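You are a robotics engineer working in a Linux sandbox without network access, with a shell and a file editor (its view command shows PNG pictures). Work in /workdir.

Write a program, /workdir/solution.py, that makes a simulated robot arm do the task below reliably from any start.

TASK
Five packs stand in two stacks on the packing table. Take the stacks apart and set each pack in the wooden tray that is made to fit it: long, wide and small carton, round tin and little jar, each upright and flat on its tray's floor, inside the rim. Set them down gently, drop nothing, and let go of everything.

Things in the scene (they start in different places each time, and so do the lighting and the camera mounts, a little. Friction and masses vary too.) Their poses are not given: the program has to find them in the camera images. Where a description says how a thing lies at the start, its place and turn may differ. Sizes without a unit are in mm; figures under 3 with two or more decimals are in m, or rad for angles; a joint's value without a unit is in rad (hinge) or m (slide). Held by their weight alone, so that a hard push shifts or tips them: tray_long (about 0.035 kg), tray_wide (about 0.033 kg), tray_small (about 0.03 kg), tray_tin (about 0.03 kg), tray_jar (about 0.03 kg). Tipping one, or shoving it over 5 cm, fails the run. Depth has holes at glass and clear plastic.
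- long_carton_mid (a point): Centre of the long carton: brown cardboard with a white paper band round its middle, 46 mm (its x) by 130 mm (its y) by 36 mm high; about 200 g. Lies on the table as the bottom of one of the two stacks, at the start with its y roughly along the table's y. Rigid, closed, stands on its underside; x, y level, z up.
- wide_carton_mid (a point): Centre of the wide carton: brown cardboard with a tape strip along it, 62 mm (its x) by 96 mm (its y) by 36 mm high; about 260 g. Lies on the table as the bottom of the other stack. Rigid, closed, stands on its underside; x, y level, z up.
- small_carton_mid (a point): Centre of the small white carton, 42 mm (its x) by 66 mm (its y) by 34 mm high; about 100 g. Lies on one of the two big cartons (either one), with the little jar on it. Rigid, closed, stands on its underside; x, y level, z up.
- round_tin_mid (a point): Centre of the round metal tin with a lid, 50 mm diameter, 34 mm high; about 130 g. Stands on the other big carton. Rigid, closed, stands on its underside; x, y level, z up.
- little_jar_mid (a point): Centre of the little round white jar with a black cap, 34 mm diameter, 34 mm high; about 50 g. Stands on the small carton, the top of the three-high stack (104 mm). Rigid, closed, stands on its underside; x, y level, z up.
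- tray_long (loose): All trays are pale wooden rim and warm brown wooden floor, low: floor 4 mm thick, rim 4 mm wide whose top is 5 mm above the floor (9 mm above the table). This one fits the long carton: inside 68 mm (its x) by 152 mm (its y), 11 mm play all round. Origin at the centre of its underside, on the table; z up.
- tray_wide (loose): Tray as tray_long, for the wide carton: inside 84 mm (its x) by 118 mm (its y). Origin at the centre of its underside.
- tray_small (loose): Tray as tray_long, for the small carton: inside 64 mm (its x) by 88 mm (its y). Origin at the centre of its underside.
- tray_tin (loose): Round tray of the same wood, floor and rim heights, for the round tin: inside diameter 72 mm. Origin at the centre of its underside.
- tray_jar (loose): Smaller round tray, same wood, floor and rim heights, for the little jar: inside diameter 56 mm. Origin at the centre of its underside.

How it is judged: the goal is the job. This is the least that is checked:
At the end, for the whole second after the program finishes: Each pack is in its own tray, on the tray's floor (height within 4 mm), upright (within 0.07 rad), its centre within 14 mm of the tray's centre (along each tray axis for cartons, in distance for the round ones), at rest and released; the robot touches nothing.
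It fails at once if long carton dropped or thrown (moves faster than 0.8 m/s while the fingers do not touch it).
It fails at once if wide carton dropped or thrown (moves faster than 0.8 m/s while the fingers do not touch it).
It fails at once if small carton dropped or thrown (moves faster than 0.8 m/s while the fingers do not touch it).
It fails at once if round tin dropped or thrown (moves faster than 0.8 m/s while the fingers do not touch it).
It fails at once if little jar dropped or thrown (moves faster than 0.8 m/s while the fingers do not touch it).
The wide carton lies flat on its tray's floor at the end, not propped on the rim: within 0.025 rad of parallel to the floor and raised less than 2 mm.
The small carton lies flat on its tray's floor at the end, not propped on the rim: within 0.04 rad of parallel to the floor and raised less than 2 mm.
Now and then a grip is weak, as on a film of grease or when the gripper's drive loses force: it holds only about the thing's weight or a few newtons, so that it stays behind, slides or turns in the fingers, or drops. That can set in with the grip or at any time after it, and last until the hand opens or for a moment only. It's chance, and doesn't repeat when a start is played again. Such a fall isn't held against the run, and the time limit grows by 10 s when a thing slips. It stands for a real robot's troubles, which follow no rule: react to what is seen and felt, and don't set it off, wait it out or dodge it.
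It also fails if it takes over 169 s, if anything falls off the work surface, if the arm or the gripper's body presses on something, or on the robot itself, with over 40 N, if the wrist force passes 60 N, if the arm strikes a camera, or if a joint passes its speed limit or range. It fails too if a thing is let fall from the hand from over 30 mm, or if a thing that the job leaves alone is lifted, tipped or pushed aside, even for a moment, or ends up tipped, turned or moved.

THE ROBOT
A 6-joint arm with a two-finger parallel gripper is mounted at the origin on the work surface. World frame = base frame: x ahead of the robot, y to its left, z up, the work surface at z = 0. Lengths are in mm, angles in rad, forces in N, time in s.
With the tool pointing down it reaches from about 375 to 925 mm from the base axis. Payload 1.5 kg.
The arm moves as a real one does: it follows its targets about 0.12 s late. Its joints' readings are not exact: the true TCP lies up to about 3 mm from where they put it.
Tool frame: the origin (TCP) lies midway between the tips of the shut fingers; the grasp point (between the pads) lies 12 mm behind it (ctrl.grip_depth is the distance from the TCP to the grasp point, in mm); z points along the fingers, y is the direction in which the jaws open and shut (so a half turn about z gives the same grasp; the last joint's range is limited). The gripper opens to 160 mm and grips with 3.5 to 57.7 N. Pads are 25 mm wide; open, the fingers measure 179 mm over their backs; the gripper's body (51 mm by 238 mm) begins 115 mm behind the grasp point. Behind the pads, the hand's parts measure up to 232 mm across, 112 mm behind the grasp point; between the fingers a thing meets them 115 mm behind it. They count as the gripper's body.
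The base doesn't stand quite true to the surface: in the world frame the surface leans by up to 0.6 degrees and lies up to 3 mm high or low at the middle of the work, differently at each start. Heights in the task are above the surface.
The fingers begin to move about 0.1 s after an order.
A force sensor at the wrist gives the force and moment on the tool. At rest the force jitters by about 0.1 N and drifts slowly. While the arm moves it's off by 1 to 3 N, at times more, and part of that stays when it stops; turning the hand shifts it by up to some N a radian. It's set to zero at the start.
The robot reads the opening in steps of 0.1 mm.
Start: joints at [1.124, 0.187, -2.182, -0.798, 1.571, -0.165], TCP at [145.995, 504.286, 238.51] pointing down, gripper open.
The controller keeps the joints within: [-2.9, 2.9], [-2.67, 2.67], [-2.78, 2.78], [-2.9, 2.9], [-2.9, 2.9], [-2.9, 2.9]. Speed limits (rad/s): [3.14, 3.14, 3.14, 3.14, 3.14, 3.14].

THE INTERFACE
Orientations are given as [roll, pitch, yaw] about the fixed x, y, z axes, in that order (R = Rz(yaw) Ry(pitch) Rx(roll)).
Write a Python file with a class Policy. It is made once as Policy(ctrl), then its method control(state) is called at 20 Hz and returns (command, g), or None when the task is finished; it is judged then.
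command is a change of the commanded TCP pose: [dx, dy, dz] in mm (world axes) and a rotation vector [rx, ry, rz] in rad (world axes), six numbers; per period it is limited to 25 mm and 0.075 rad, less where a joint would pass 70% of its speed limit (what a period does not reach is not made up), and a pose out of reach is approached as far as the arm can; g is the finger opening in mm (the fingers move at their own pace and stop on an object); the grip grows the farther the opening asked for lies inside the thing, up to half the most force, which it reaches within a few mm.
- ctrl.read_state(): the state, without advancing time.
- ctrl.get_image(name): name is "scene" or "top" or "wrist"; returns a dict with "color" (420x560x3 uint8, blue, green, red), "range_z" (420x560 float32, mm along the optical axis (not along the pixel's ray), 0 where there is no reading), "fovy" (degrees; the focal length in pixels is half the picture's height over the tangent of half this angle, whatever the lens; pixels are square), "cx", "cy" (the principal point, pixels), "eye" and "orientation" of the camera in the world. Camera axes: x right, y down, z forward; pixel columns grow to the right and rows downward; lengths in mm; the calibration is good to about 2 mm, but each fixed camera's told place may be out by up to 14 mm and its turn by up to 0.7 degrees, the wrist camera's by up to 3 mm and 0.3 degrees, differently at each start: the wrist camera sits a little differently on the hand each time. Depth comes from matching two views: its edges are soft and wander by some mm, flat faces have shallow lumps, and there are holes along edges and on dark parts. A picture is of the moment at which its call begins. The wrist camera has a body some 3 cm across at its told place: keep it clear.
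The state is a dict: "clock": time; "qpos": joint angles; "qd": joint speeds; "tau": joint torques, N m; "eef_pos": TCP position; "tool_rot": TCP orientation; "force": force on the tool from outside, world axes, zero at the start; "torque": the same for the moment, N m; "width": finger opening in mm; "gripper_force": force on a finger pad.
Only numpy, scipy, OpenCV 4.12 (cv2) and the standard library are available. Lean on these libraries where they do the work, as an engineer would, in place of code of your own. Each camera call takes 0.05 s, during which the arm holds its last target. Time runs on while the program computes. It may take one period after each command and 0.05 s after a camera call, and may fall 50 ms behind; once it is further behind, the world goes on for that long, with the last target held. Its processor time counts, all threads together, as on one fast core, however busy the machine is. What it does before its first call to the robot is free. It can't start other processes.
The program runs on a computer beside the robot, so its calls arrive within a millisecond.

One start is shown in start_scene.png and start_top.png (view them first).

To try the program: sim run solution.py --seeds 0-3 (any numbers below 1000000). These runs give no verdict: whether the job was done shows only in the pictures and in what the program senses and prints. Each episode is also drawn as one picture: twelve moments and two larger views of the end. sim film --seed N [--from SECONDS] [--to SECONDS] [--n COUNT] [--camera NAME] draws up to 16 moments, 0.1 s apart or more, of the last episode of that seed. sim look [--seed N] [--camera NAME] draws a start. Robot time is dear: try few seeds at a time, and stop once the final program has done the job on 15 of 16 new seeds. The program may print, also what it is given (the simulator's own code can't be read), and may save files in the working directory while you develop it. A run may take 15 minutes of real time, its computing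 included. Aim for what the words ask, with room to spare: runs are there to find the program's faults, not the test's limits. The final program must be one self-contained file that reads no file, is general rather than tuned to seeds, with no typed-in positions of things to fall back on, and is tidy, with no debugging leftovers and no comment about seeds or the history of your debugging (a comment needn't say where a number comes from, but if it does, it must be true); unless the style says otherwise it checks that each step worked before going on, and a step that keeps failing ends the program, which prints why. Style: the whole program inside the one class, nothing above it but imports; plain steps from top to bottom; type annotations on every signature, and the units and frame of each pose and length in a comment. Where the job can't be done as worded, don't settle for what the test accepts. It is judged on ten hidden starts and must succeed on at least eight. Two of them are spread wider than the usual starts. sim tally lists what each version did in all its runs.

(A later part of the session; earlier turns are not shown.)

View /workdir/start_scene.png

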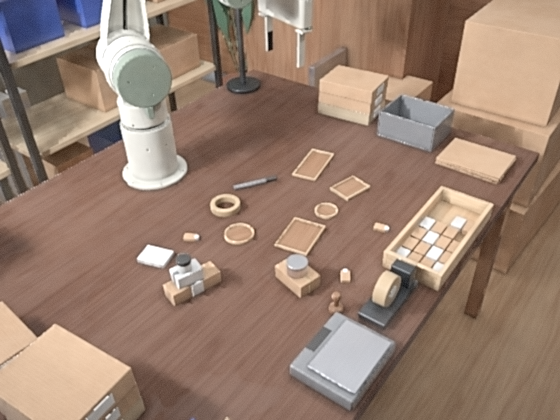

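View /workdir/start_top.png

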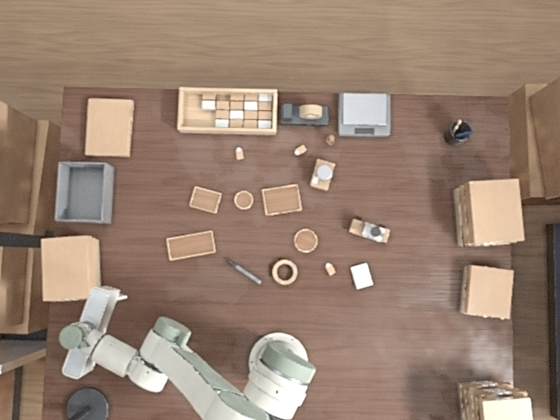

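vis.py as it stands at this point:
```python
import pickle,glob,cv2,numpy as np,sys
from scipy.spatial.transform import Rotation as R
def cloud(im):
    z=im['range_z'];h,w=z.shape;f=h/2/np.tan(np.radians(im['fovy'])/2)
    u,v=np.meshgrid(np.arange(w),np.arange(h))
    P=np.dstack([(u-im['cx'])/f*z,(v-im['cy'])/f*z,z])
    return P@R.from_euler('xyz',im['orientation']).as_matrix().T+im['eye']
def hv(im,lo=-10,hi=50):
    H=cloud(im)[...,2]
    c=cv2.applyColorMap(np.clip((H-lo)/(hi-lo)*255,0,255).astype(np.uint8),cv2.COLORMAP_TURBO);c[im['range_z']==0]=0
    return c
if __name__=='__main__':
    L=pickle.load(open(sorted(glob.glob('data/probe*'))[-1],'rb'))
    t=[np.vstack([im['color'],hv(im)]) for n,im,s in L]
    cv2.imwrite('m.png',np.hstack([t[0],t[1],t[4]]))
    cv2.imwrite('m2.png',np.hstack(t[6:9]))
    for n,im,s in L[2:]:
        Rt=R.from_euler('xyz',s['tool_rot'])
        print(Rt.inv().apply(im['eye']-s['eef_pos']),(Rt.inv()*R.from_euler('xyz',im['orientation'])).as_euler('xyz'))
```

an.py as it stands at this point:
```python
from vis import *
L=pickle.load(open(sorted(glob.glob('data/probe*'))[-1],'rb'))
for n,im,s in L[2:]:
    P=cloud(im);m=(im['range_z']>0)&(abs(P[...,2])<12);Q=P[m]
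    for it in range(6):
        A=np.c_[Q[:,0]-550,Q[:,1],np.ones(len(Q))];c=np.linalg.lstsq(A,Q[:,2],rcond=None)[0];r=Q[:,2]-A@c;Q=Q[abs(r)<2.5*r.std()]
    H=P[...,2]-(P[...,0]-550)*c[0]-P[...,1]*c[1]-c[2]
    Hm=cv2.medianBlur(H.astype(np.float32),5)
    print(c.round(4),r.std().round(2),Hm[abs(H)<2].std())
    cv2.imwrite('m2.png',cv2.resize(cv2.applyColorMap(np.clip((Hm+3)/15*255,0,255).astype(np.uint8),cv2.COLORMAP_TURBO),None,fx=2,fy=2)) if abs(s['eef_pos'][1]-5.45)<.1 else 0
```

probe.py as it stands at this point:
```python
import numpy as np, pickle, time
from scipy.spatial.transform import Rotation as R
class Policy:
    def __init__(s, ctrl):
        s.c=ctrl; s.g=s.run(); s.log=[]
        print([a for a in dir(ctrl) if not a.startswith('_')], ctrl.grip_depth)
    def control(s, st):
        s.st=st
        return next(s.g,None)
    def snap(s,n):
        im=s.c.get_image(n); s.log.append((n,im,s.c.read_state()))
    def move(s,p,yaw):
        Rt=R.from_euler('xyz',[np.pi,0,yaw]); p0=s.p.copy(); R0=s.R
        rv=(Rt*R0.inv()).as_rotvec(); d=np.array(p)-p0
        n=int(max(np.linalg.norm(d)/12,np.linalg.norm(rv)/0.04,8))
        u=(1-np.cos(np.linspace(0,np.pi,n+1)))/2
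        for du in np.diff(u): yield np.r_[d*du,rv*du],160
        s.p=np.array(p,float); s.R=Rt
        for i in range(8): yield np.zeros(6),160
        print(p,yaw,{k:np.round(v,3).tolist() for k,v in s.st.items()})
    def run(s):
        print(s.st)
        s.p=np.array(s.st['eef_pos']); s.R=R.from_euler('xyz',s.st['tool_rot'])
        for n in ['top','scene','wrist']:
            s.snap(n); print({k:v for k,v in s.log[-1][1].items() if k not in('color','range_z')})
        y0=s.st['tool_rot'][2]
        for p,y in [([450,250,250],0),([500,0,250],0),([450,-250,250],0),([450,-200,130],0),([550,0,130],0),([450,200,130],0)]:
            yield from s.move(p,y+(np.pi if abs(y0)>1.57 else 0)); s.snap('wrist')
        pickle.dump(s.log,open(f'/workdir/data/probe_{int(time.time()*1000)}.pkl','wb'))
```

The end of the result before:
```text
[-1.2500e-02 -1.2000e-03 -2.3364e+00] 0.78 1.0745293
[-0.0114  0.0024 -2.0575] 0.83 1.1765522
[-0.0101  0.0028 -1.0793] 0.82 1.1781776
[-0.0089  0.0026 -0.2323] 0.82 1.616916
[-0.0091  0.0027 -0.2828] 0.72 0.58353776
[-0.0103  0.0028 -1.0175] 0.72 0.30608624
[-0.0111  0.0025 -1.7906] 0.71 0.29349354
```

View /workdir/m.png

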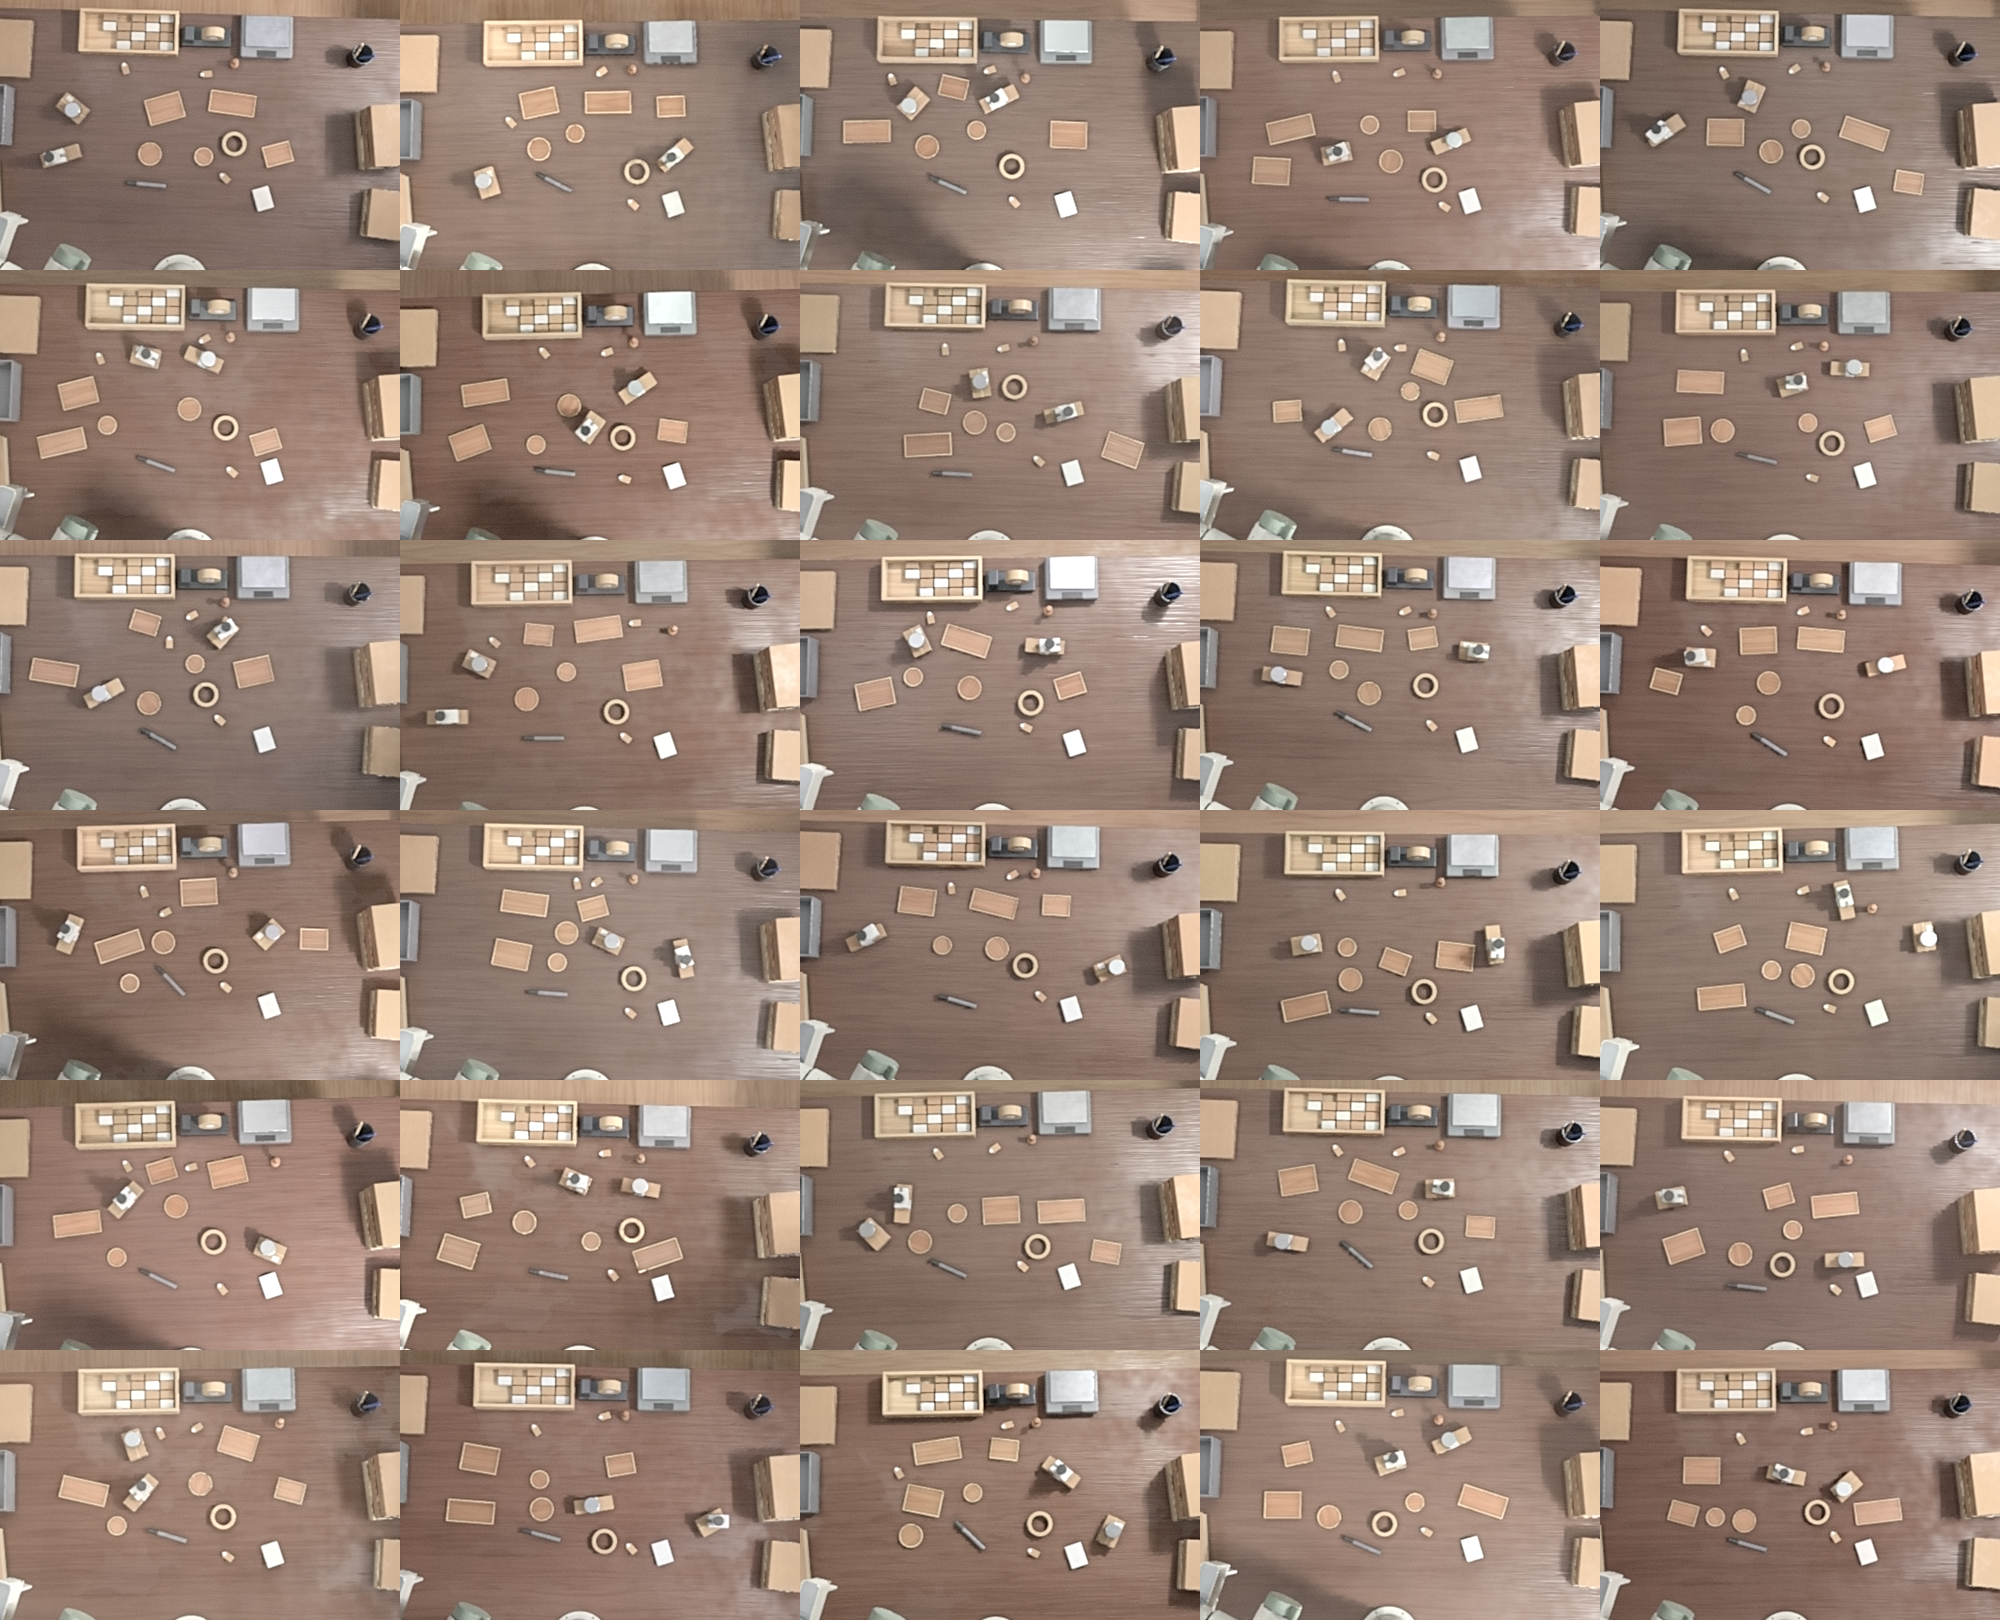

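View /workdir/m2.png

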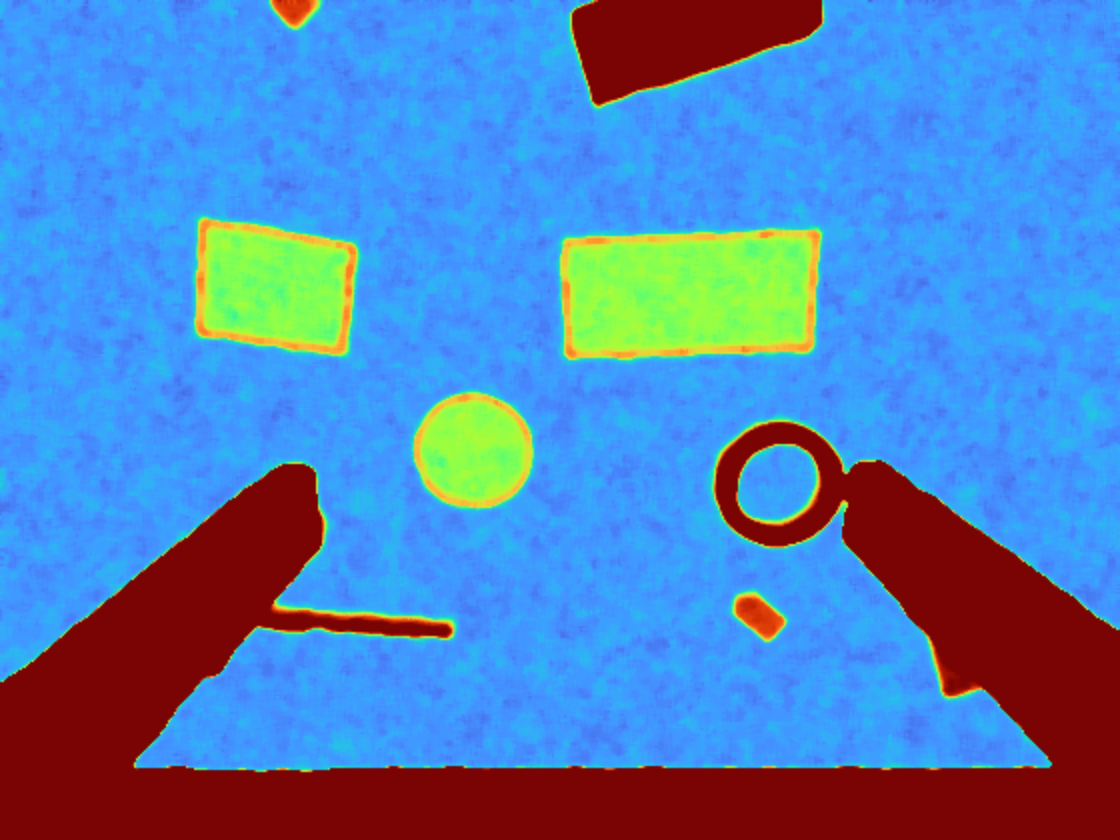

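```bash
cd /workdir; python3 - <<'E'
s=open('probe.py').read()
a=s.index("    def run(s):")
s=s[:a].replace("        print(p,yaw,{k:np.round(v,3).tolist() for k,v in s.st.items()})\n","        print(p,yaw,s.st['eef_pos'].round(1),s.st['qpos'].round(2))\n")+'''    def run(s):
        for i in range(16):
            yield np.zeros(6),160
            print(s.st['eef_pos'].round(1))
        s.p=np.array(s.st['eef_pos']); s.R=R.from_euler('xyz',s.st['tool_rot'])
        for r,a in [(500,.7),(500,0),(500,-.7),(720,-.66),(720,-.22),(720,.22),(720,.66)]:
            yield from s.move([r*np.cos(a),r*np.sin(a),250],a); s.snap('wrist')
        pickle.dump(s.log,open(f'/workdir/data/survey_{int(time.time()*1000)}.pkl','wb'))
'''
open('probe2.py','w').write(s)
E
sim run probe2.py --seeds 12 ; sim run probe2.py --seeds 31,36 | grep seed;  ls data
```

```text
seed 12: ran (14.05 s)
  peaks (forces smoothed over 0.04 s; joint_speed as a share of its limit): {'wrist_N': 1.9, 'joint_speed': 0.37}
  printed:
    ['MotionError', 'get_image', 'grip_depth', 'read_state'] 11.5
    [143.2 498.5 230.9]
    [143.2 498.4 230.8]
    [143.3 498.5 231. ]
    [143.2 498.5 231. ]
    [143.2 498.4 230.9]
    [143.2 498.4 230.9]
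    [143.3 498.5 231. ]
    [143.2 498.4 230.9]
    [143.2 498.4 230.9]
    [143.2 498.5 231. ]
    [143.2 498.5 230.9]
    [143.2 498.4 230.9]
    [143.2 498.5 231. ]
    [143.2 498.5 231. ]
    [143.2 498.4 230.9]
    [143.2 498.5 230.9]
    [np.float64(382.4210936422443), np.float64(322.1088436188455), 250] 0.7 [384.8 327.7 257.3] [ 0.53  0.1  -2.22 -0.78  1.57 -0.17]
    [np.float64(500.0), np.float64(0.0), 250] 0 [502.6   6.1 257.7] [-0.16  0.1  -2.23 -0.78  1.57 -0.16]
    [np.float64(382.4210936422443), np.float64(-322.1088436188455), 250] -0.7 [ 385.2 -316.   257.7] [-0.86  0.09 -2.24 -0.78  1.57 -0.16]
    [np.float64(568.7944066781029), np.float64(-441.44413342087233), 250] -0.66 [ 571.2 -435.2  256.9] [-0.77  0.54 -1.58 -0.56  1.57 -0.11]
    [np.float64(702.646163518036), np.float64(-157.12532861822592), 250] -0.22 [ 705.2 -151.6  257.7] [-0.33  0.54 -1.56 -0.56  1.57 -0.11]
    [np.float64(702.646163518036), np.float64(157.12532861822592), 250] 0.22 [705.4 162.5 257.7] [ 0.11  0.55 -1.56 -0.55  1.57 -0.11]
    [np.float64(568.7944066781029), np.float64(441.44413342087233), 250] 0.66 [571.7 446.9 257.7] [ 0.54  0.55 -1.55 -0.55  1.57 -0.11]
seed 12 drawn, picture: /workdir/pics/film_2_12.png
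1 run
seed 31: ran (14.05 s)
seed 36: ran (14.05 s)
seed 31 drawn, picture: /workdir/pics/film_4_31.png
seed 36 drawn, picture: /workdir/pics/film_4_36.png
probe_1799221421967.pkl
survey_1799221628923.pkl
survey_1799221638287.pkl
survey_1799221638640.pkl
```

```bash
cd /workdir; cat > solution.py <<'E'
from collections.abc import Generator
from dataclasses import dataclass
from typing import Any

import cv2
import numpy as np
from scipy import ndimage
from scipy.spatial.transform import Rotation


class Policy:
    """Takes two stacks of packs apart and sets each pack in its tray.

    Lengths are in mm, angles in rad, forces in N, times in s. Positions are in the
    world frame unless a comment says otherwise. A "height" is measured from the table.
    A "pose" is the TCP's [x, y, z, roll, pitch, yaw] in the world frame, yaw unwrapped.
    A "cloud" is a rows x columns x 3 array of [x, y, height], NaN where nothing is known.
    """

    Steps = Generator[tuple[np.ndarray, float], None, Any]

    @dataclass
    class Face:
        """A flat, upward face: the top of a pack or the floor of a tray."""
        centre: np.ndarray  # mm, world frame
        axes: Rotation      # face to world: x the short side, y the long side, z the normal
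        size: np.ndarray    # mm along the face's x and y
        fill: float         # share of its bounding rectangle that the face covers
        height: float       # mm of its centre above the table
        tilt: float         # rad between its normal and the table's

    # Size in mm along the pack's own x, y, z; in the order in which the stacks come apart.
    PACKS = {"jar": (34, 34, 34), "small": (42, 66, 34), "tin": (50, 50, 34),
             "long": (46, 130, 36), "wide": (62, 96, 36)}
    ROUND = ("jar", "tin")
    PLAY = 11.0          # mm between a centred pack and its tray's rim
    FLOOR = 4.0          # mm, height of a tray's floor

    PERIOD = 0.05        # s between commands
    OPEN = 160.0         # mm, widest finger opening
    TRAVEL = 140.0       # mm, TCP height at which the empty hand clears the tall stack
    TIP = 11.0           # mm from a gripped pack's underside up to the finger tips
    FINGER = (25.0, 9.5)  # mm, a finger's section along the tool's x and y

    CELL = 2.0                       # mm, side of a cell of the table map
    MAP_CORNER = (200.0, -700.0)     # mm, world x, y of the map's first cell
    MAP_SHAPE = (390, 700)           # cells along x and y

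    def __init__(self, ctrl: Any) -> None:
        self.ctrl = ctrl
        self.state = ctrl.read_state()
        self.pose = self.measured_pose(float(self.state["tool_rot"][2]))  # commanded pose
        self.opening = self.OPEN             # mm, commanded finger opening
        self.table = np.zeros(3)             # the table is z = table @ [x, y, 1], mm
        self.map = np.full(self.MAP_SHAPE, np.nan, np.float32)  # heights, mm
        self.steps = self.job()

    def control(self, state: dict[str, Any]) -> tuple[np.ndarray, float] | None:
        self.state = state
        try:
            return next(self.steps, None)
        except RuntimeError as reason:
            print(f"Stopped at {state['clock']:.1f} s: {reason}")
            return None

    def job(self) -> Steps:
        yield

    def measured_pose(self, yaw: float) -> np.ndarray:
        return np.zeros(6)

    # ------------------------------------------------------------------ seeing

    def picture(self) -> np.ndarray:
        """Wrist depth picture as points in the world frame, mm; NaN at holes."""
        image = self.ctrl.get_image("wrist")
        depth = cv2.medianBlur(image["range_z"], 5)
        depth[depth <= 0] = np.nan
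        rows, columns = np.indices(depth.shape, np.float32)
        focal = depth.shape[0] / 2 / np.tan(np.radians(image["fovy"]) / 2)
        points = np.dstack([(columns - image["cx"]) / focal * depth,
                            (rows - image["cy"]) / focal * depth, depth]).astype(np.float32)
        camera = Rotation.from_euler("xyz", image["orientation"]).as_matrix()
        return cv2.transform(points, np.c_[camera, image["eye"]])

    def table_z(self, xy: np.ndarray) -> np.ndarray:
        """World z of the table at world xy, mm."""
        return xy[..., 0] * self.table[0] + xy[..., 1] * self.table[1] + self.table[2]

    def scan(self) -> np.ndarray:
        """Cloud of what lies below the hand. Fits the table plane anew."""
        points = self.picture()
        hand = (points[..., 2] > self.state["eef_pos"][2] - 12).astype(np.uint8)
        points[cv2.dilate(hand, np.ones((9, 9), np.uint8)) > 0] = np.nan
        sample = points[::6, ::6].reshape(-1, 3).astype(float)
        for band in (15, 6, 3, 1.5, 1, 1):
            near = sample[np.abs(sample[:, 2] - self.table_z(sample)) < band]
            if len(near) < 200:
                raise RuntimeError("the wrist camera does not see the table")
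            self.table = np.linalg.lstsq(np.c_[near[:, :2], np.ones(len(near))], near[:, 2])[0]
        points[..., 2] -= self.table_z(points)
        return points

    def raster(self, cloud: np.ndarray) -> np.ndarray:
        """The cloud's greatest height in each map cell, mm; NaN where it has no point."""
        points = cloud[np.isfinite(cloud[..., 2])]
        cells = np.rint((points[:, :2] - self.MAP_CORNER) / self.CELL).astype(int)
        inside = ((cells >= 0) & (cells < self.MAP_SHAPE)).all(axis=1)
        heights = np.full(self.MAP_SHAPE, np.nan, np.float32)
        np.fmax.at(heights, tuple(cells[inside].T), points[inside, 2])
        return heights

    def map_cloud(self) -> np.ndarray:
        """The table map as a cloud."""
        xy = np.dstack(np.indices(self.MAP_SHAPE)) * self.CELL + self.MAP_CORNER
        return np.dstack([xy, self.map]).astype(np.float32)

    def fit_face(self, points: np.ndarray) -> Face:
        """Plane and bounding rectangle of points [x, y, height], mm."""
E
cat > an.py <<'E'
from vis import *
import solution,warnings
warnings.simplefilter('ignore')
class C:
    def read_state(s): return s.st
    def get_image(s,n): return s.im
out=[]
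for f in sorted(glob.glob('data/survey*')):
    L=pickle.load(open(f,'rb'));c=C();c.st=L[0][2];p=solution.Policy(c);rs=[]
    for n,im,s in L:
        c.im=im;p.state=s;rs.append(p.raster(p.scan()));print(p.table.round(4))
    M=np.nanmedian(rs,0)
    v=cv2.applyColorMap((np.sqrt(np.clip((np.nan_to_num(M)+1)/110,0,1))*255).astype(np.uint8),cv2.COLORMAP_TURBO);v[np.isnan(M)]=0
    out.append(cv2.resize(v[::-1,::-1],None,fx=1.6,fy=1.6,interpolation=cv2.INTER_NEAREST))
cv2.imwrite('m.png',np.vstack(out))
E
python3 an.py
```

View /workdir/m.png

```text
[ 0.0026 -0.0017 -1.1232]
[ 0.0054 -0.     -1.0926]
[ 8.7000e-03 -5.0000e-04 -1.1104e+00]
[ 8.5000e-03 -3.0000e-04 -1.1612e+00]
[ 6.400e-03  2.000e-04 -1.142e+00]
[ 4.1000e-03 -3.0000e-04 -1.0416e+00]
[ 0.0026 -0.0017 -1.1542]
[ 1.0100e-02  1.6000e-03 -5.2697e+00]
[ 8.800e-03  1.800e-03 -5.215e+00]
[ 8.0000e-03  2.8000e-03 -5.2062e+00]
[ 7.9000e-03  2.8000e-03 -5.2055e+00]
[ 8.3000e-03  2.1000e-03 -5.2427e+00]
[ 9.1000e-03  1.6000e-03 -5.3186e+00]
[ 1.0000e-02  1.6000e-03 -5.4038e+00]
[-0.006   0.0036 -0.4537]
[-0.0029  0.0021 -0.4447]
[-0.0014 -0.0012 -0.4875]
[-1.5000e-03 -9.0000e-04 -1.5494e+00]
[-2.3000e-03  1.3000e-03 -1.4843e+00]
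[-0.0038  0.0028 -1.5415]
[-0.0059  0.0034 -1.5091]
```

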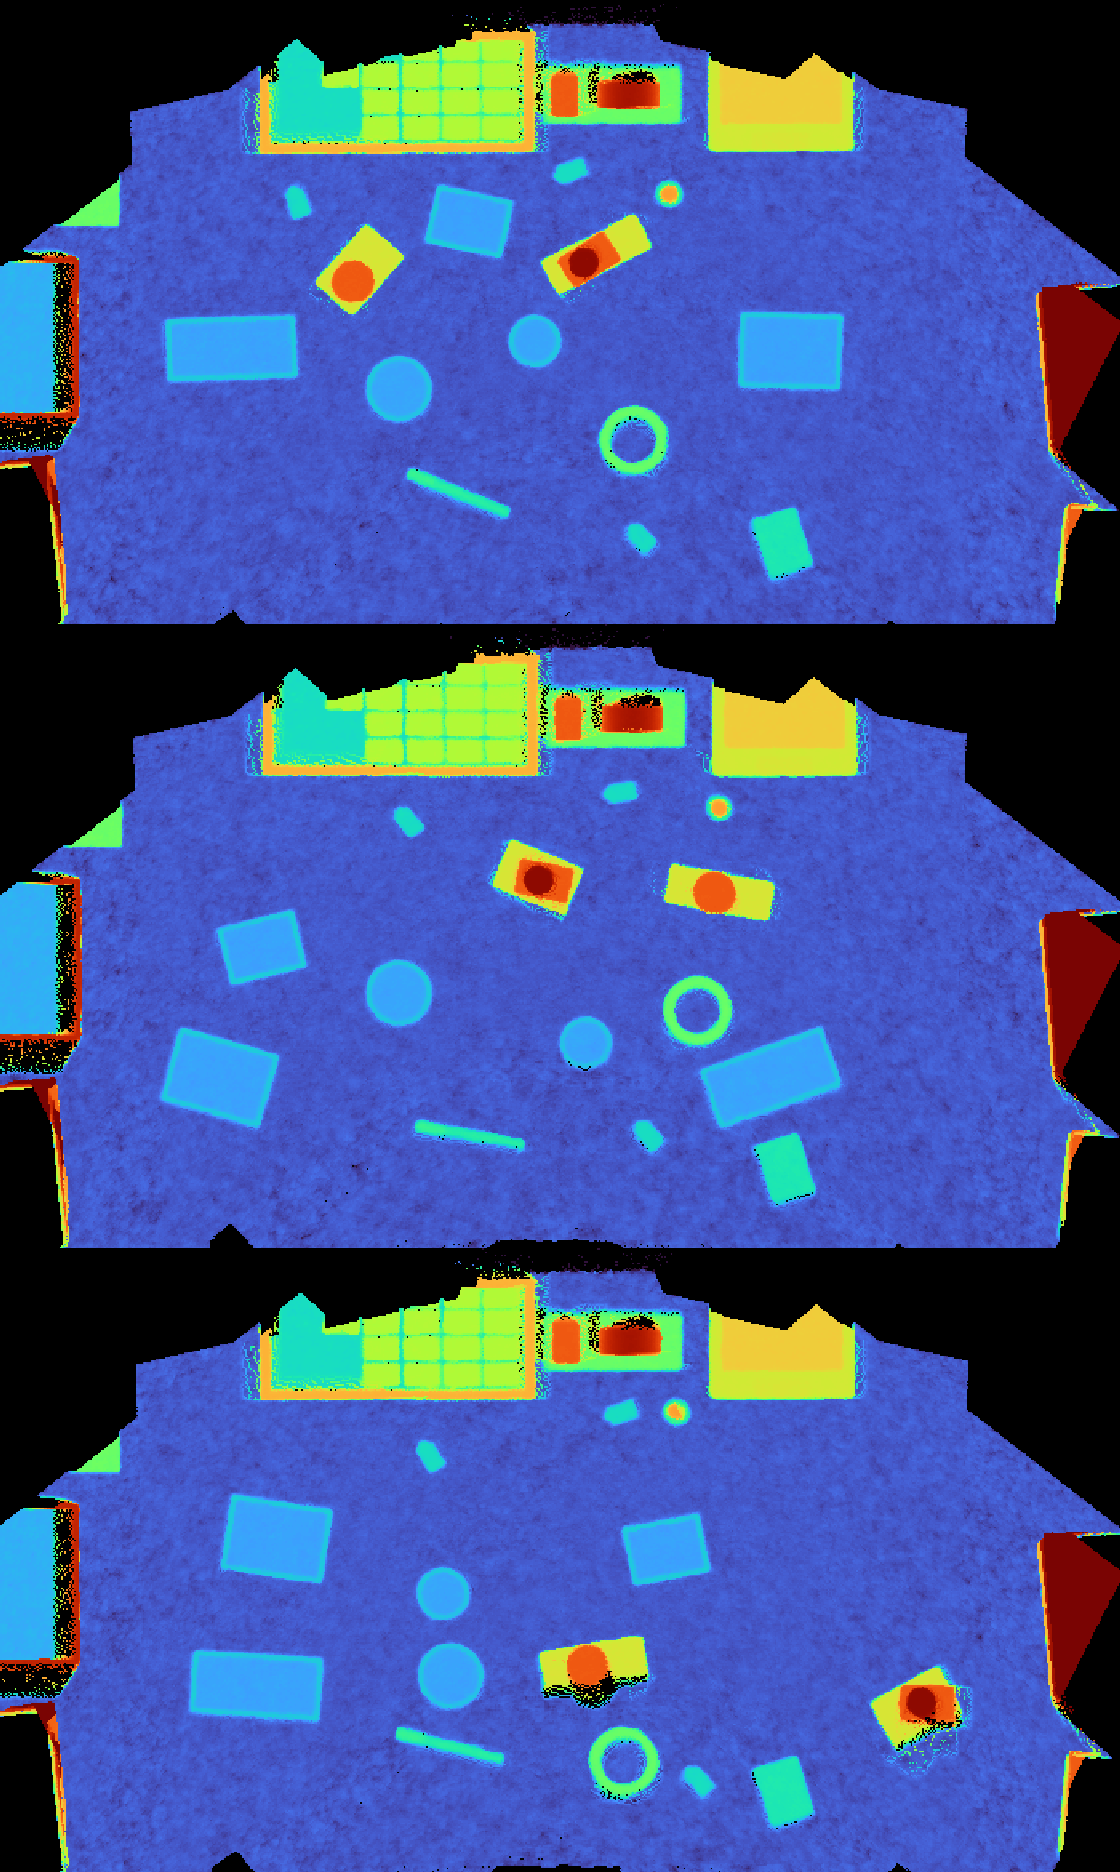

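```bash
cd /workdir; python3 - <<'E'
s=open('solution.py').read()
head=s[:s.index("    def job(self)")]
see=s[s.index("    # ------------------------------------------------------------------ seeing"):s.index("    def fit_face")]
job='''    # ------------------------------------------------------------------ the job

    def job(self) -> Steps:
        yield from self.survey()
        self.trays = self.find_trays()
        self.spots = self.find_stacks()
        for name in self.PACKS:
            yield from self.put_away(name)
        print(f"All five packs are in their trays after {self.state['clock']:.1f} s.")

    def survey(self) -> Steps:
        """Maps the table from two arcs of wrist camera views."""
        views = []
        for radius, bearing in ((430, 0.8), (430, 0), (430, -0.8),
                                (680, -0.7), (680, -0.23), (680, 0.23), (680, 0.7)):
            yield from self.move(np.array([radius * np.cos(bearing), radius * np.sin(bearing),
                                           250, np.pi, 0, bearing]))
            yield from self.settle()
            views.append(self.raster(self.scan()))
        self.map = np.ma.median(np.ma.masked_invalid(views), axis=0).filled(np.nan)

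    def put_away(self, name: str) -> Steps:
        """Moves one pack to its tray, trying until the camera shows it seated there."""
        for _ in range(self.TRIES):
            place_yaw = self.yaw_at_tray(name)
            yield from self.look_at_tray(name, place_yaw)
            top = yield from self.look_at_pack(name, place_yaw)
            held = yield from self.pick(name, top, place_yaw)
            if held is not None:
                yield from self.place(name, held, place_yaw)
            yield from self.release()
            top = yield from self.look_at_pack(name, self.pose[5])
            if self.seated(name, top):
                return
            print(f"{name}: not in its tray yet")
        raise RuntimeError(f"{name} is not in its tray after {self.TRIES} tries")

    def yaw_at_tray(self, name: str) -> float:
        tray = self.trays[name]
        bearing = np.arctan2(tray.centre[1], tray.centre[0])
        if name in self.ROUND:
            return bearing
        return self.nearest(tray.axes.as_euler("xyz")[2] + np.pi / 2, bearing, np.pi)

    def look(self, spot: np.ndarray, yaw: float) -> Steps:
        """Takes a close cloud of spot, [x, y, height] in mm, and enters it in the map."""
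        xy = spot[:2] - 45 * np.array([np.cos(yaw), np.sin(yaw)])
        z = self.table_z(xy) + max(self.TRAVEL, spot[2] + 60)
        self.opening = self.OPEN
        yield from self.move(np.array([*xy, z, np.pi, 0, yaw]))
        yield from self.settle()
        cloud = self.scan()
        heights = self.raster(cloud)
        fresh = np.isfinite(heights) & (np.linalg.norm(self.map_cloud()[..., :2] - spot[:2], axis=2) < 130)
        self.map[fresh] = heights[fresh]
        return cloud

    def look_at_tray(self, name: str, yaw: float) -> Steps:
        spot = self.trays[name].centre
        cloud = yield from self.look(spot, yaw)
        tray = self.match(self.tray_faces(cloud), self.tray_size(name), name in self.ROUND, spot, 60)
        if tray is not None:
            self.trays[name] = tray

    def look_at_pack(self, name: str, yaw: float) -> Steps:
        spot = self.spots[name]
        bearing = np.arctan2(spot[1], spot[0])
        cloud = yield from self.look(spot, np.clip(yaw, bearing - 2, bearing + 2))
        top = self.match(self.top_faces(cloud), self.PACKS[name][:2], name in self.ROUND, spot, 150)
        if top is None:
            raise RuntimeError(f"{name} is not to be seen")
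        self.spots[name] = np.r_[top.centre[:2], top.height]
        return top

    def seated(self, name: str, top: Face) -> bool:
        tray = self.trays[name]
        offset = np.linalg.norm((top.centre - tray.centre)[:2])
        raised = top.height - self.PACKS[name][2] - self.FLOOR
        print(f"{name}: offset {offset:.1f} raised {raised:.1f} tilt {top.tilt:.3f}")
        return offset < 9 and abs(raised) < 1.8 and top.tilt < (0.05 if name in self.ROUND else 0.022)

    def pick(self, name: str, top: Face, place_yaw: float) -> Steps:
        size = self.PACKS[name]
        bearing = np.arctan2(top.centre[1], top.centre[0])
        if name in self.ROUND:
            yaw = self.pose[5]
        else:
            yaw = self.nearest(top.axes.as_euler("xyz")[2] + np.pi / 2, (place_yaw + bearing) / 2, np.pi)
        grasp = np.r_[top.centre - [0, 0, size[2] - self.TIP], np.pi, 0, yaw]
        self.opening = size[0] + 20
        yield from self.move(grasp + [0, 0, 50, 0, 0, 0])
        yield from self.settle()
        yield from self.move(grasp, 80)
        yield from self.settle()
        self.opening = size[0] - 10
        yield from self.wait(0.8)
        yield from self.move(grasp + [0, 0, 20, 0, 0, 0], 60)
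        yield from self.settle()
        return self.in_hand(name)

    def in_hand(self, name: str) -> Face | None:
        cloud = self.picture()
        cloud[..., 2] -= self.table_z(cloud)
        top = self.match(self.top_faces(cloud), self.PACKS[name][:2], name in self.ROUND, self.state["eef_pos"], 40)
        if top is not None:
            tool = Rotation.from_euler("xyz", self.state["tool_rot"]).inv()
            top.centre = tool.apply(top.centre - self.state["eef_pos"])
            top.axes = tool * top.axes
            print(f"{name} in hand", top.centre.round(1), top.axes.as_euler("xyz").round(3), top.size.round(1), self.state["width"], self.state["gripper_force"])
        return top

    def place(self, name: str, held: Face, yaw: float) -> Steps:
        tray = self.trays[name]
        size = self.PACKS[name]
        tool = Rotation.from_euler("xyz", [np.pi, 0, yaw])
        goal = np.r_[tray.centre + [0, 0, size[2]] - tool.apply(held.centre), np.pi, 0, yaw]
        up = self.pose.copy()
        up[2] = 135
        yield from self.move(up)
        up = goal.copy()
        up[2] = 135
        yield from self.move(up, 200)
        self.spots[name] = tray.centre + [0, 0, size[2]]
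        yield from self.move(goal + [0, 0, 15, 0, 0, 0], 150)
        yield from self.settle()
        self.in_hand(name)
        yield from self.move(goal + [0, 0, 4, 0, 0, 0], 40)
        yield from self.settle()
        free = self.state["force"][2]
        while self.state["force"][2] - free < 4 and self.pose[2] > goal[2] - 4:
            yield self.command(self.pose - [0, 0, 0.3, 0, 0, 0])
            print(round(self.pose[2] - goal[2], 1), round(self.state["eef_pos"][2] - goal[2], 1), round(self.state["force"][2] - free, 1), end=" | ")
        for _ in range(5):
            yield self.command(self.pose)
            print(round(self.pose[2] - goal[2], 1), round(self.state["eef_pos"][2] - goal[2], 1), round(self.state["force"][2] - free, 1), end=" / ")
        print()

    def release(self) -> Steps:
        self.opening = self.state["width"] + 12
        yield from self.wait(0.6)
        yield from self.move(self.pose + [0, 0, 60, 0, 0, 0], 120)

    # ------------------------------------------------------------------ moving

    @staticmethod
    def nearest(angle: float, wanted: float, period: float) -> float:
        """The angle, give or take whole periods, that lies nearest to wanted."""
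        return angle + period * np.round((wanted - angle) / period)

    def measured_pose(self, yaw: float) -> np.ndarray:
        """The pose that the joints report, its yaw unwrapped to lie near the given one."""
        roll, pitch, heading = self.state["tool_rot"]
        return np.r_[self.state["eef_pos"], self.nearest(roll, np.pi, 2 * np.pi), pitch,
                     self.nearest(heading, yaw, 2 * np.pi)]

    def command(self, pose: np.ndarray) -> tuple[np.ndarray, float]:
        """The command that takes the commanded pose to the given one."""
        turn = Rotation.from_euler("xyz", pose[3:]) * Rotation.from_euler("xyz", self.pose[3:]).inv()
        change = np.r_[pose[:3] - self.pose[:3], turn.as_rotvec()]
        self.pose = pose.copy()
        return change, self.opening

    def wait(self, duration: float) -> Steps:
        for _ in range(round(duration / self.PERIOD)):
            yield self.command(self.pose)

    def settle(self) -> Steps:
        """Waits for the arm to come to rest and takes where it is as the commanded pose."""
        yield from self.wait(0.2)
        for _ in range(20):
            if np.abs(self.state["qd"]).max() < 0.01:
                break
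            yield self.command(self.pose)
        reached = self.measured_pose(self.pose[5])
        if np.linalg.norm((reached - self.pose)[:3]) > 2:
            print("resync", (reached - self.pose).round(3))
            self.pose = reached

    def move(self, goal: np.ndarray, speed: float = 400.0) -> Steps:
        """Moves straight to a pose, at a top speed in mm/s, easing in and out."""
        start = self.pose
        distance = np.linalg.norm((goal - start)[:3])
        turn = np.linalg.norm((goal - start)[3:])
        duration = max(np.pi / 2 * distance / speed, np.pi / 2 * turn / 1.3, np.sqrt(distance / 300), 0.2)
        for phase in np.linspace(0, np.pi, int(np.ceil(duration / self.PERIOD)) + 1)[1:]:
            yield self.command(start + (goal - start) * (1 - np.cos(phase)) / 2)

'''
rest='''    def fit_face(self, points: np.ndarray, core: np.ndarray) -> Face:
        """The face that points outline, in the plane of its core; both [x, y, height], mm."""
        middle = core.mean(axis=0, dtype=float)
        normal = self.normal_of(core)
        plane = Rotation.align_vectors([normal], [[0, 0, 1]])[0]
        flat = plane.apply(points - middle, inverse=True)[:, :2].astype(np.float32)
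        hull = cv2.convexHull(flat)
        centre, size, degrees = cv2.minAreaRect(hull)
        turn = np.radians(degrees) + (np.pi / 2 if size[0] > size[1] else 0)
        centre = middle + plane.apply([*centre, 0])
        lean = Rotation.from_rotvec([self.table[1], -self.table[0], 0])
        return self.Face(centre=centre + [0, 0, self.table_z(centre)],
                         axes=lean * plane * Rotation.from_euler("z", turn), size=np.sort(size),
                         fill=cv2.contourArea(hull) / max(size[0] * size[1], 1),
                         height=centre[2], tilt=np.arccos(normal[2]))

    @staticmethod
    def normal_of(points: np.ndarray) -> np.ndarray:
        """Upward unit normal of the plane that fits the points best."""
        normal = np.linalg.eigh(np.cov(points.T))[1][:, 0]
        return normal * np.sign(normal[2])

    def tray_faces(self, cloud: np.ndarray) -> list[Face]:
        """Patches at the height of a tray's floor."""
        floor = (np.abs(cloud[..., 2] - self.FLOOR) < 2).astype(np.uint8)
        floor = cv2.morphologyEx(cv2.medianBlur(floor, 3), cv2.MORPH_OPEN,
                                 cv2.getStructuringElement(cv2.MORPH_ELLIPSE, (9, 9)))
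        labels, count = ndimage.label(floor & np.isfinite(cloud[..., 2]))
        patches = (cloud[labels == label] for label in range(1, count + 1))
        return [self.fit_face(patch, patch) for patch in patches if len(patch) > 200]

    def top_faces(self, cloud: np.ndarray, edge: int = 7) -> list[Face]:
        """Flat patches that face upward and lie high enough to be the top of a pack."""
        along, across = (cv2.Sobel(cloud, cv2.CV_32F, *order, ksize=edge) for order in ((1, 0), (0, 1)))
        normals = np.cross(along, across)
        upward = np.abs(normals[..., 2]) > np.cos(0.6) * np.linalg.norm(normals, axis=2)
        labels, _ = ndimage.label(ndimage.binary_opening(upward & (cloud[..., 2] > 25)))
        faces = []
        for label, box in enumerate(ndimage.find_objects(labels), 1):
            box = tuple(slice(max(side.start - edge, 0), side.stop + edge) for side in box)
            patch, points = labels[box] == label, cloud[box]
            if patch.sum() < 60:
                continue
            core = points[patch]
            for band in (2.0, 1.0, 0.7):
                depth = (points - core.mean(axis=0)) @ self.normal_of(core)
                close = patch & (np.abs(depth) < band)
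                if close.sum() > 30:
                    core = points[close]
            whole = ndimage.binary_dilation(patch & (np.abs(depth) < 3), iterations=edge // 2, mask=np.abs(depth) < 3)
            if whole.sum() >= 60:
                faces.append(self.fit_face(points[whole], core))
        return faces

    def tray_size(self, name: str) -> np.ndarray:
        """Inside size of a pack's tray, mm along its x and y."""
        return np.array(self.PACKS[name][:2]) + 2 * self.PLAY

    @staticmethod
    def match(faces: list[Face], size: Any, circular: bool, spot: np.ndarray, reach: float) -> Face | None:
        """The face of this size and shape that fits best, within reach of spot; all in mm."""
        fitting = [face for face in faces
                   if np.abs(face.size - size).max() < 8 and (face.fill < 0.88) == circular
                   and np.linalg.norm(face.centre[:2] - spot[:2]) < reach]
        return min(fitting, key=lambda face: np.abs(face.size - size).max(), default=None)

    def find_trays(self) -> dict[str, Face]:
        faces = self.tray_faces(self.map_cloud())
        trays = {name: self.match(faces, self.tray_size(name) - 3, name in self.ROUND, np.zeros(2), 950)
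                 for name in self.PACKS}
        for name, tray in trays.items():
            if tray is None:
                raise RuntimeError(f"the tray for {name} is not to be seen")
        return trays

    def find_stacks(self) -> dict[str, np.ndarray]:
        cloud = self.map_cloud()
        faces = self.top_faces(cloud, 3)
        bases, _ = ndimage.label(ndimage.binary_opening(self.map > 30))
        spots, outlines = {}, []
        for name, height in (("jar", 104), ("tin", 70)):
            top = self.match([face for face in faces if abs(face.height - height) < 5],
                             self.PACKS[name][:2], True, np.zeros(2), 950)
            if top is None:
                raise RuntimeError(f"{name} is not to be seen")
            spots[name] = np.r_[top.centre[:2], height]
            cell = np.rint((top.centre[:2] - self.MAP_CORNER) / self.CELL).astype(int)
            outlines.append(cv2.minAreaRect(cloud[bases == bases[tuple(cell)]][:, :2].copy()))
        spots["small"] = spots["jar"] - [0, 0, 34]
        outlines.sort(key=lambda outline: max(outline[1]) / min(outline[1]))
        spots["wide"], spots["long"] = (np.r_[outline[0], 36] for outline in outlines)
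        return spots
'''
head=head.replace("    PERIOD =","    TRIES = 4\n    PERIOD =")
open('solution.py','w').write(head+job+see+rest)
E
cat > an.py <<'E'
from vis import *
import solution,warnings,time
np.set_printoptions(precision=2,suppress=True)
class C:
    def read_state(s): return s.st
    def get_image(s,n): return s.im
for f in sorted(glob.glob('data/survey*')):
    L=pickle.load(open(f,'rb'));c=C();c.st=L[0][2];p=solution.Policy(c);rs=[]
    for n,im,s in L:
        t=time.time();c.im=im;p.state=s;cl=p.scan();rs.append(p.raster(cl))
    print(time.time()-t);t=time.time()
    p.map=np.ma.median(np.ma.masked_invalid(rs), axis=0).filled(np.nan);print(time.time()-t)
    for F in p.tray_faces(p.map_cloud()): print('tray',F.centre,F.size,round(F.fill,2),round(F.height,1))
    for F in p.top_faces(p.map_cloud(),3): print('top',F.centre,F.size,round(F.fill,2),round(F.height,1),round(F.tilt,3))
    p.find_trays();print(p.find_stacks())
    t=time.time();p.top_faces(cl);print(time.time()-t)
E
python3 an.py
cat > devwrap.py <<'E'

import pickle, time, os
_Base = Policy
class _Ctrl:
    def __init__(s, c): s.c=c; s.pics=[]
    def read_state(s): return s.c.read_state()
    def get_image(s, n):
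        st=s.c.read_state(); im=s.c.get_image(n)
        s.pics.append((n,dict(im,range_z=im['range_z'].copy()),st)); return im
class Policy(_Base):
    def __init__(s, ctrl):
        s._c=_Ctrl(ctrl); s._log=[]; super().__init__(s._c)
    def control(s, st):
        s._log.append(dict(st,cmd=s.pose.copy(),opening=s.opening))
        try:
            r=super().control(st)
        except Exception:
            import traceback; print(traceback.format_exc()); r=None
        if r is None:
            f=f'/workdir/data/run_{int(time.time()*1000)}.pkl'; print(f)
            pickle.dump((s._log,s._c.pics),open(f,'wb'))
        return r
E
cat > dev.sh <<'E'
#!/bin/bash
cd /workdir; cat solution.py devwrap.py $2 > dev.py; sim run dev.py --seeds $1
E
chmod +x dev.sh
```

```text
0.020226716995239258
0.0727386474609375
tray [493.   201.     4.17] [67.88 67.89] 0.8 4.4
tray [557.   666.     4.22] [ 64. 186.] 0.98 5.0
tray [ 540.81 -288.82    4.9 ] [ 82.88 115.04] 0.97 4.2
tray [544.43 410.12   3.8 ] [ 66.03 148.81] 0.97 4.2
tray [553.6   30.8    4.61] [50.6 50.6] 0.8 4.4
tray [703.08 112.87   4.59] [63.34 86.34] 0.96 4.1
top [393.52 647.37 133.25] [17.56 32.08] 0.69 134.5 0.005
top [ 524.5  -657.44  150.71] [ 93.5  198.64] 0.6 149.4 0.0
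top [627.5  257.5   70.17] [46.67 48.09] 0.82 70.1 0.003
top [636.2    4.34  36.61] [17.47 43.75] 0.92 36.1 0.002
top [661.05 233.5   36.31] [46.45 60.23] 0.96 36.1 0.011
top [650.52 -30.49 104.76] [31.13 32.54] 0.83 104.2 0.016
top [665.67 -53.92  70.66] [26.33 41.18] 0.82 70.0 0.025
top [681.6  -85.21  36.76] [41.15 44.73] 0.91 36.0 0.006
top [807.98 332.44  50.14] [ 73.06 146.92] 0.56 49.7 0.001
top [866.18  45.22  50.92] [ 35.83 151.05] 0.82 49.9 0.002
top [ 846.99 -277.     36.39] [109.98 178.02] 0.9 34.9 0.008
top [818.89 223.3   29.64] [28.32 42.43] 0.93 29.0 0.021
top [819.02  74.    29.72] [26.   44.07] 0.94 28.9 0.014
top [819.01 123.    29.72] [26.01 42.  ] 0.94 28.9 0.008
top [819.01 173.    29.65] [26.02 42.  ] 0.97 29.0 0.011
top [ 867.18 -276.81   44.68] [ 84.39 150.67] 0.9 43.1 0.001
top [860.01  -6.01  71.11] [32.01 52.01] 0.91 70.0 0.005
top [852.   124.01  29.94] [28.   44.01] 0.94 29.1 0.006
top [852.03 173.    29.79] [28.02 42.01] 0.96 29.0 0.014
top [852.34 223.61  29.7 ] [27.17 42.37] 0.91 29.0 0.008
top [853.02  74.    30.03] [26.03 44.02] 0.93 29.1 0.012
top [861.01 -84.85  97.8 ] [30.04 38.07] 0.89 96.6 0.057
top [885.01 173.    29.88] [30. 42.] 0.87 29.0 0.004
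top [881.01 272.99  29.87] [22.01 42.01] 0.79 29.2 0.008
top [886.01  73.01  30.1 ] [28.02 46.04] 0.91 29.1 0.01
top [886.   123.99  29.9 ] [28. 44.] 0.93 28.9 0.003
top [885.   224.02  29.59] [26.01 44.  ] 0.91 28.8 0.012
top [915.99  74.    30.16] [24.02 44.05] 0.94 29.1 0.012
top [914.99 122.99  29.99] [22.02 42.01] 0.85 29.0 0.008
{'jar': array([650.52, -30.49, 104.  ]), 'tin': array([627.5, 257.5,  70. ]), 'small': array([650.52, -30.49,  70.  ]), 'wide': array([642.42, 250.1 ,  36.  ]), 'long': array([660.88, -46.19,  36.  ])}
0.015082836151123047
0.019078731536865234
0.05649137496948242
tray [ 410.11 -263.77    2.47] [ 70.15 154.5 ] 0.94 4.2
tray [412.7  424.94   3.55] [ 82.69 117.03] 0.98 4.2
tray [455.5  -32.49   3.43] [50.92 52.33] 0.8 4.4
tray [561.  665.    6.3] [ 66. 186.] 0.98 5.0
tray [518.   201.     4.41] [66. 68.] 0.8 4.3
tray [575.18 372.29   5.05] [61.6  85.37] 0.96 4.1
top [400.   642.99 134.05] [26.87 29.71] 0.66 134.4 0.007
top [ 524.78 -659.12  148.4 ] [ 89.2  192.36] 0.61 149.7 0.001
top [ 636.15 -240.02   36.68] [46.11 49.78] 0.83 36.1 0.003
top [ 643.   -194.     70.98] [46.67 49.5 ] 0.81 70.3 0.003
top [ 652.38 -153.3    37.05] [37.54 46.42] 0.92 36.2 0.006
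top [655.    -5.04  71.25] [22.08 42.01] 0.78 70.1 0.023
top [658.5  26.5 105.5] [31.11 32.53] 0.83 104.3 0.001
top [676.95  60.45  37.64] [27.34 62.22] 0.87 36.2 0.02
top [ 844.99 -281.     37.6 ] [105.99 178.02] 0.91 35.1 0.005
top [865.88  35.23  53.27] [ 19.44 148.38] 0.85 50.0 0.005
top [820.39 353.51  53.26] [ 56.23 108.7 ] 0.57 49.9 0.004
top [821.    69.    31.89] [26.   46.02] 0.91 29.0 0.004
top [821.   119.01  31.93] [26. 42.] 0.95 29.0 0.006
top [821.   168.02  32.04] [26. 44.] 0.91 29.0 0.01
top [821.   219.98  32.14] [26.11 44.  ] 0.93 29.0 0.022
top [ 867.75 -281.22   45.99] [ 85.6  150.68] 0.87 43.2 0.001
top [861.   -11.01  73.24] [30.01 50.  ] 0.96 70.1 0.004
top [853.02  68.    32.34] [26.03 44.01] 0.94 29.1 0.014
top [854.   120.01  32.33] [28.   44.01] 0.9 29.0 0.006
top [852.99 169.    32.3 ] [26.01 42.  ] 0.93 28.9 0.006
top [853.97 218.98  32.53] [27.99 42.02] 0.9 29.1 0.017
top [861.9  -91.01  99.33] [28.07 38.1 ] 0.93 96.3 0.043
top [885.99 218.99  32.82] [28.02 42.  ] 0.86 29.1 0.009
top [879.33 268.27  32.79] [16.86 42.36] 0.76 29.0 0.007
top [886.95  68.89  32.83] [27.97 46.06] 0.9 29.3 0.012
top [887.   119.    32.67] [26. 42.] 0.95 29.1 0.003
top [887.01 169.01  32.79] [26.02 42.  ] 0.97 29.1 0.013
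top [916.99  69.01  32.99] [22.03 46.04] 0.95 29.2 0.014
top [917.   119.    32.81] [22. 42.] 0.84 28.9 0.014
{'jar': array([658.5,  26.5, 104. ]), 'tin': array([ 643., -194.,   70.]), 'small': array([658.5,  26.5,  70. ]), 'wide': array([662.28,  27.69,  36.  ]), 'long': array([ 642.71, -199.42,   36.  ])}
0.013324975967407227
0.01990056037902832
0.07100963592529297
tray [433.11 379.25   1.44] [ 66.57 150.85] 0.97 4.2
tray [445.   136.     0.62] [67.08 67.98] 0.8 4.3
tray [559.   666.     2.51] [ 64. 186.] 0.96 5.0
tray [548.   146.     0.16] [52. 52.] 0.79 4.4
tray [ 602.73 -132.65   -1.47] [63.15 86.29] 0.95 4.1
tray [615.68 353.55   0.17] [ 82.18 115.51] 0.97 4.1
top [ 392.55 -416.96   30.94] [34.51 59.46] 0.89 36.2 0.003
top [402.   643.   132.96] [21.22 21.22] 0.78 134.6 0.008
top [ 411.26 -481.87   64.54] [21.85 42.45] 0.86 70.1 0.038
top [ 412.   -451.99   98.83] [31.11 31.12] 0.86 104.3 0.008
top [ 525.93 -658.08  142.79] [ 90.96 198.34] 0.6 149.7 0.001
top [454.99   5.32  32.04] [34.65 44.19] 0.85 36.2 0.017
top [ 439.33 -463.6    30.48] [21.41 30.11] 0.71 36.2 0.022
top [457.   -35.    65.94] [45.26 45.26] 0.83 70.3 0.008
top [467.46 -80.76  31.43] [46.03 51.95] 0.83 36.0 0.003
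top [866.    38.95  43.48] [ 14. 148.] 0.9 50.0 0.004
top [796.92 249.    44.46] [ 9.99 70.  ] 0.85 49.8 0.064
top [831.59 367.81  44.8 ] [15.9 80.4] 0.8 50.0 0.015
top [ 845.99 -278.     27.59] [103.99 176.02] 0.91 35.1 0.006
top [819.46 172.17  23.32] [28.49 41.73] 0.88 29.1 0.007
top [819.02 221.99  23.36] [30.07 44.  ] 0.85 29.0 0.017
top [820.45 122.27  22.91] [27.62 43.72] 0.9 28.9 0.006
top [820.99  72.    22.83] [26.01 44.02] 0.94 29.0 0.005
top [ 867.   -279.     35.61] [ 78. 150.] 0.89 43.2 0.0
top [861.    -9.01  63.55] [30.02 50.  ] 0.94 70.2 0.006
top [854.01  72.    22.83] [28.03 44.03] 0.91 29.2 0.012
top [854.   122.    22.81] [28.   44.01] 0.9 29.0 0.003
top [854.01 172.99  23.03] [28.02 42.  ] 0.92 29.0 0.011
top [854.01 222.99  23.33] [28.01 42.  ] 0.9 29.1 0.007
top [862.01 -87.98  89.7 ] [28.02 36.09] 0.96 96.6 0.038
top [886.01 122.01  22.66] [28. 44.] 0.93 29.0 0.01
top [886.   173.    23.04] [28. 42.] 0.92 29.2 0.003
top [884.28 222.92  22.97] [23.89 43.59] 0.82 29.0 0.022
top [887.99  72.    22.63] [27.99 44.04] 0.92 29.1 0.012
top [917.   72.   22.5] [22.   44.02] 0.94 29.2 0.006
top [916.99 118.99  22.5 ] [22.04 38.01] 0.74 29.0 0.019
top [935.05  79.    43.32] [10.07 46.  ] 0.89 50.1 0.043
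{'jar': array([ 412.  , -451.99,  104.  ]), 'tin': array([457., -35.,  70.]), 'small': array([ 412.  , -451.99,   70.  ]), 'wide': array([ 404.09, -449.17,   36.  ]), 'long': array([459.86, -42.9 ,  36.  ])}
0.014483928680419922
```

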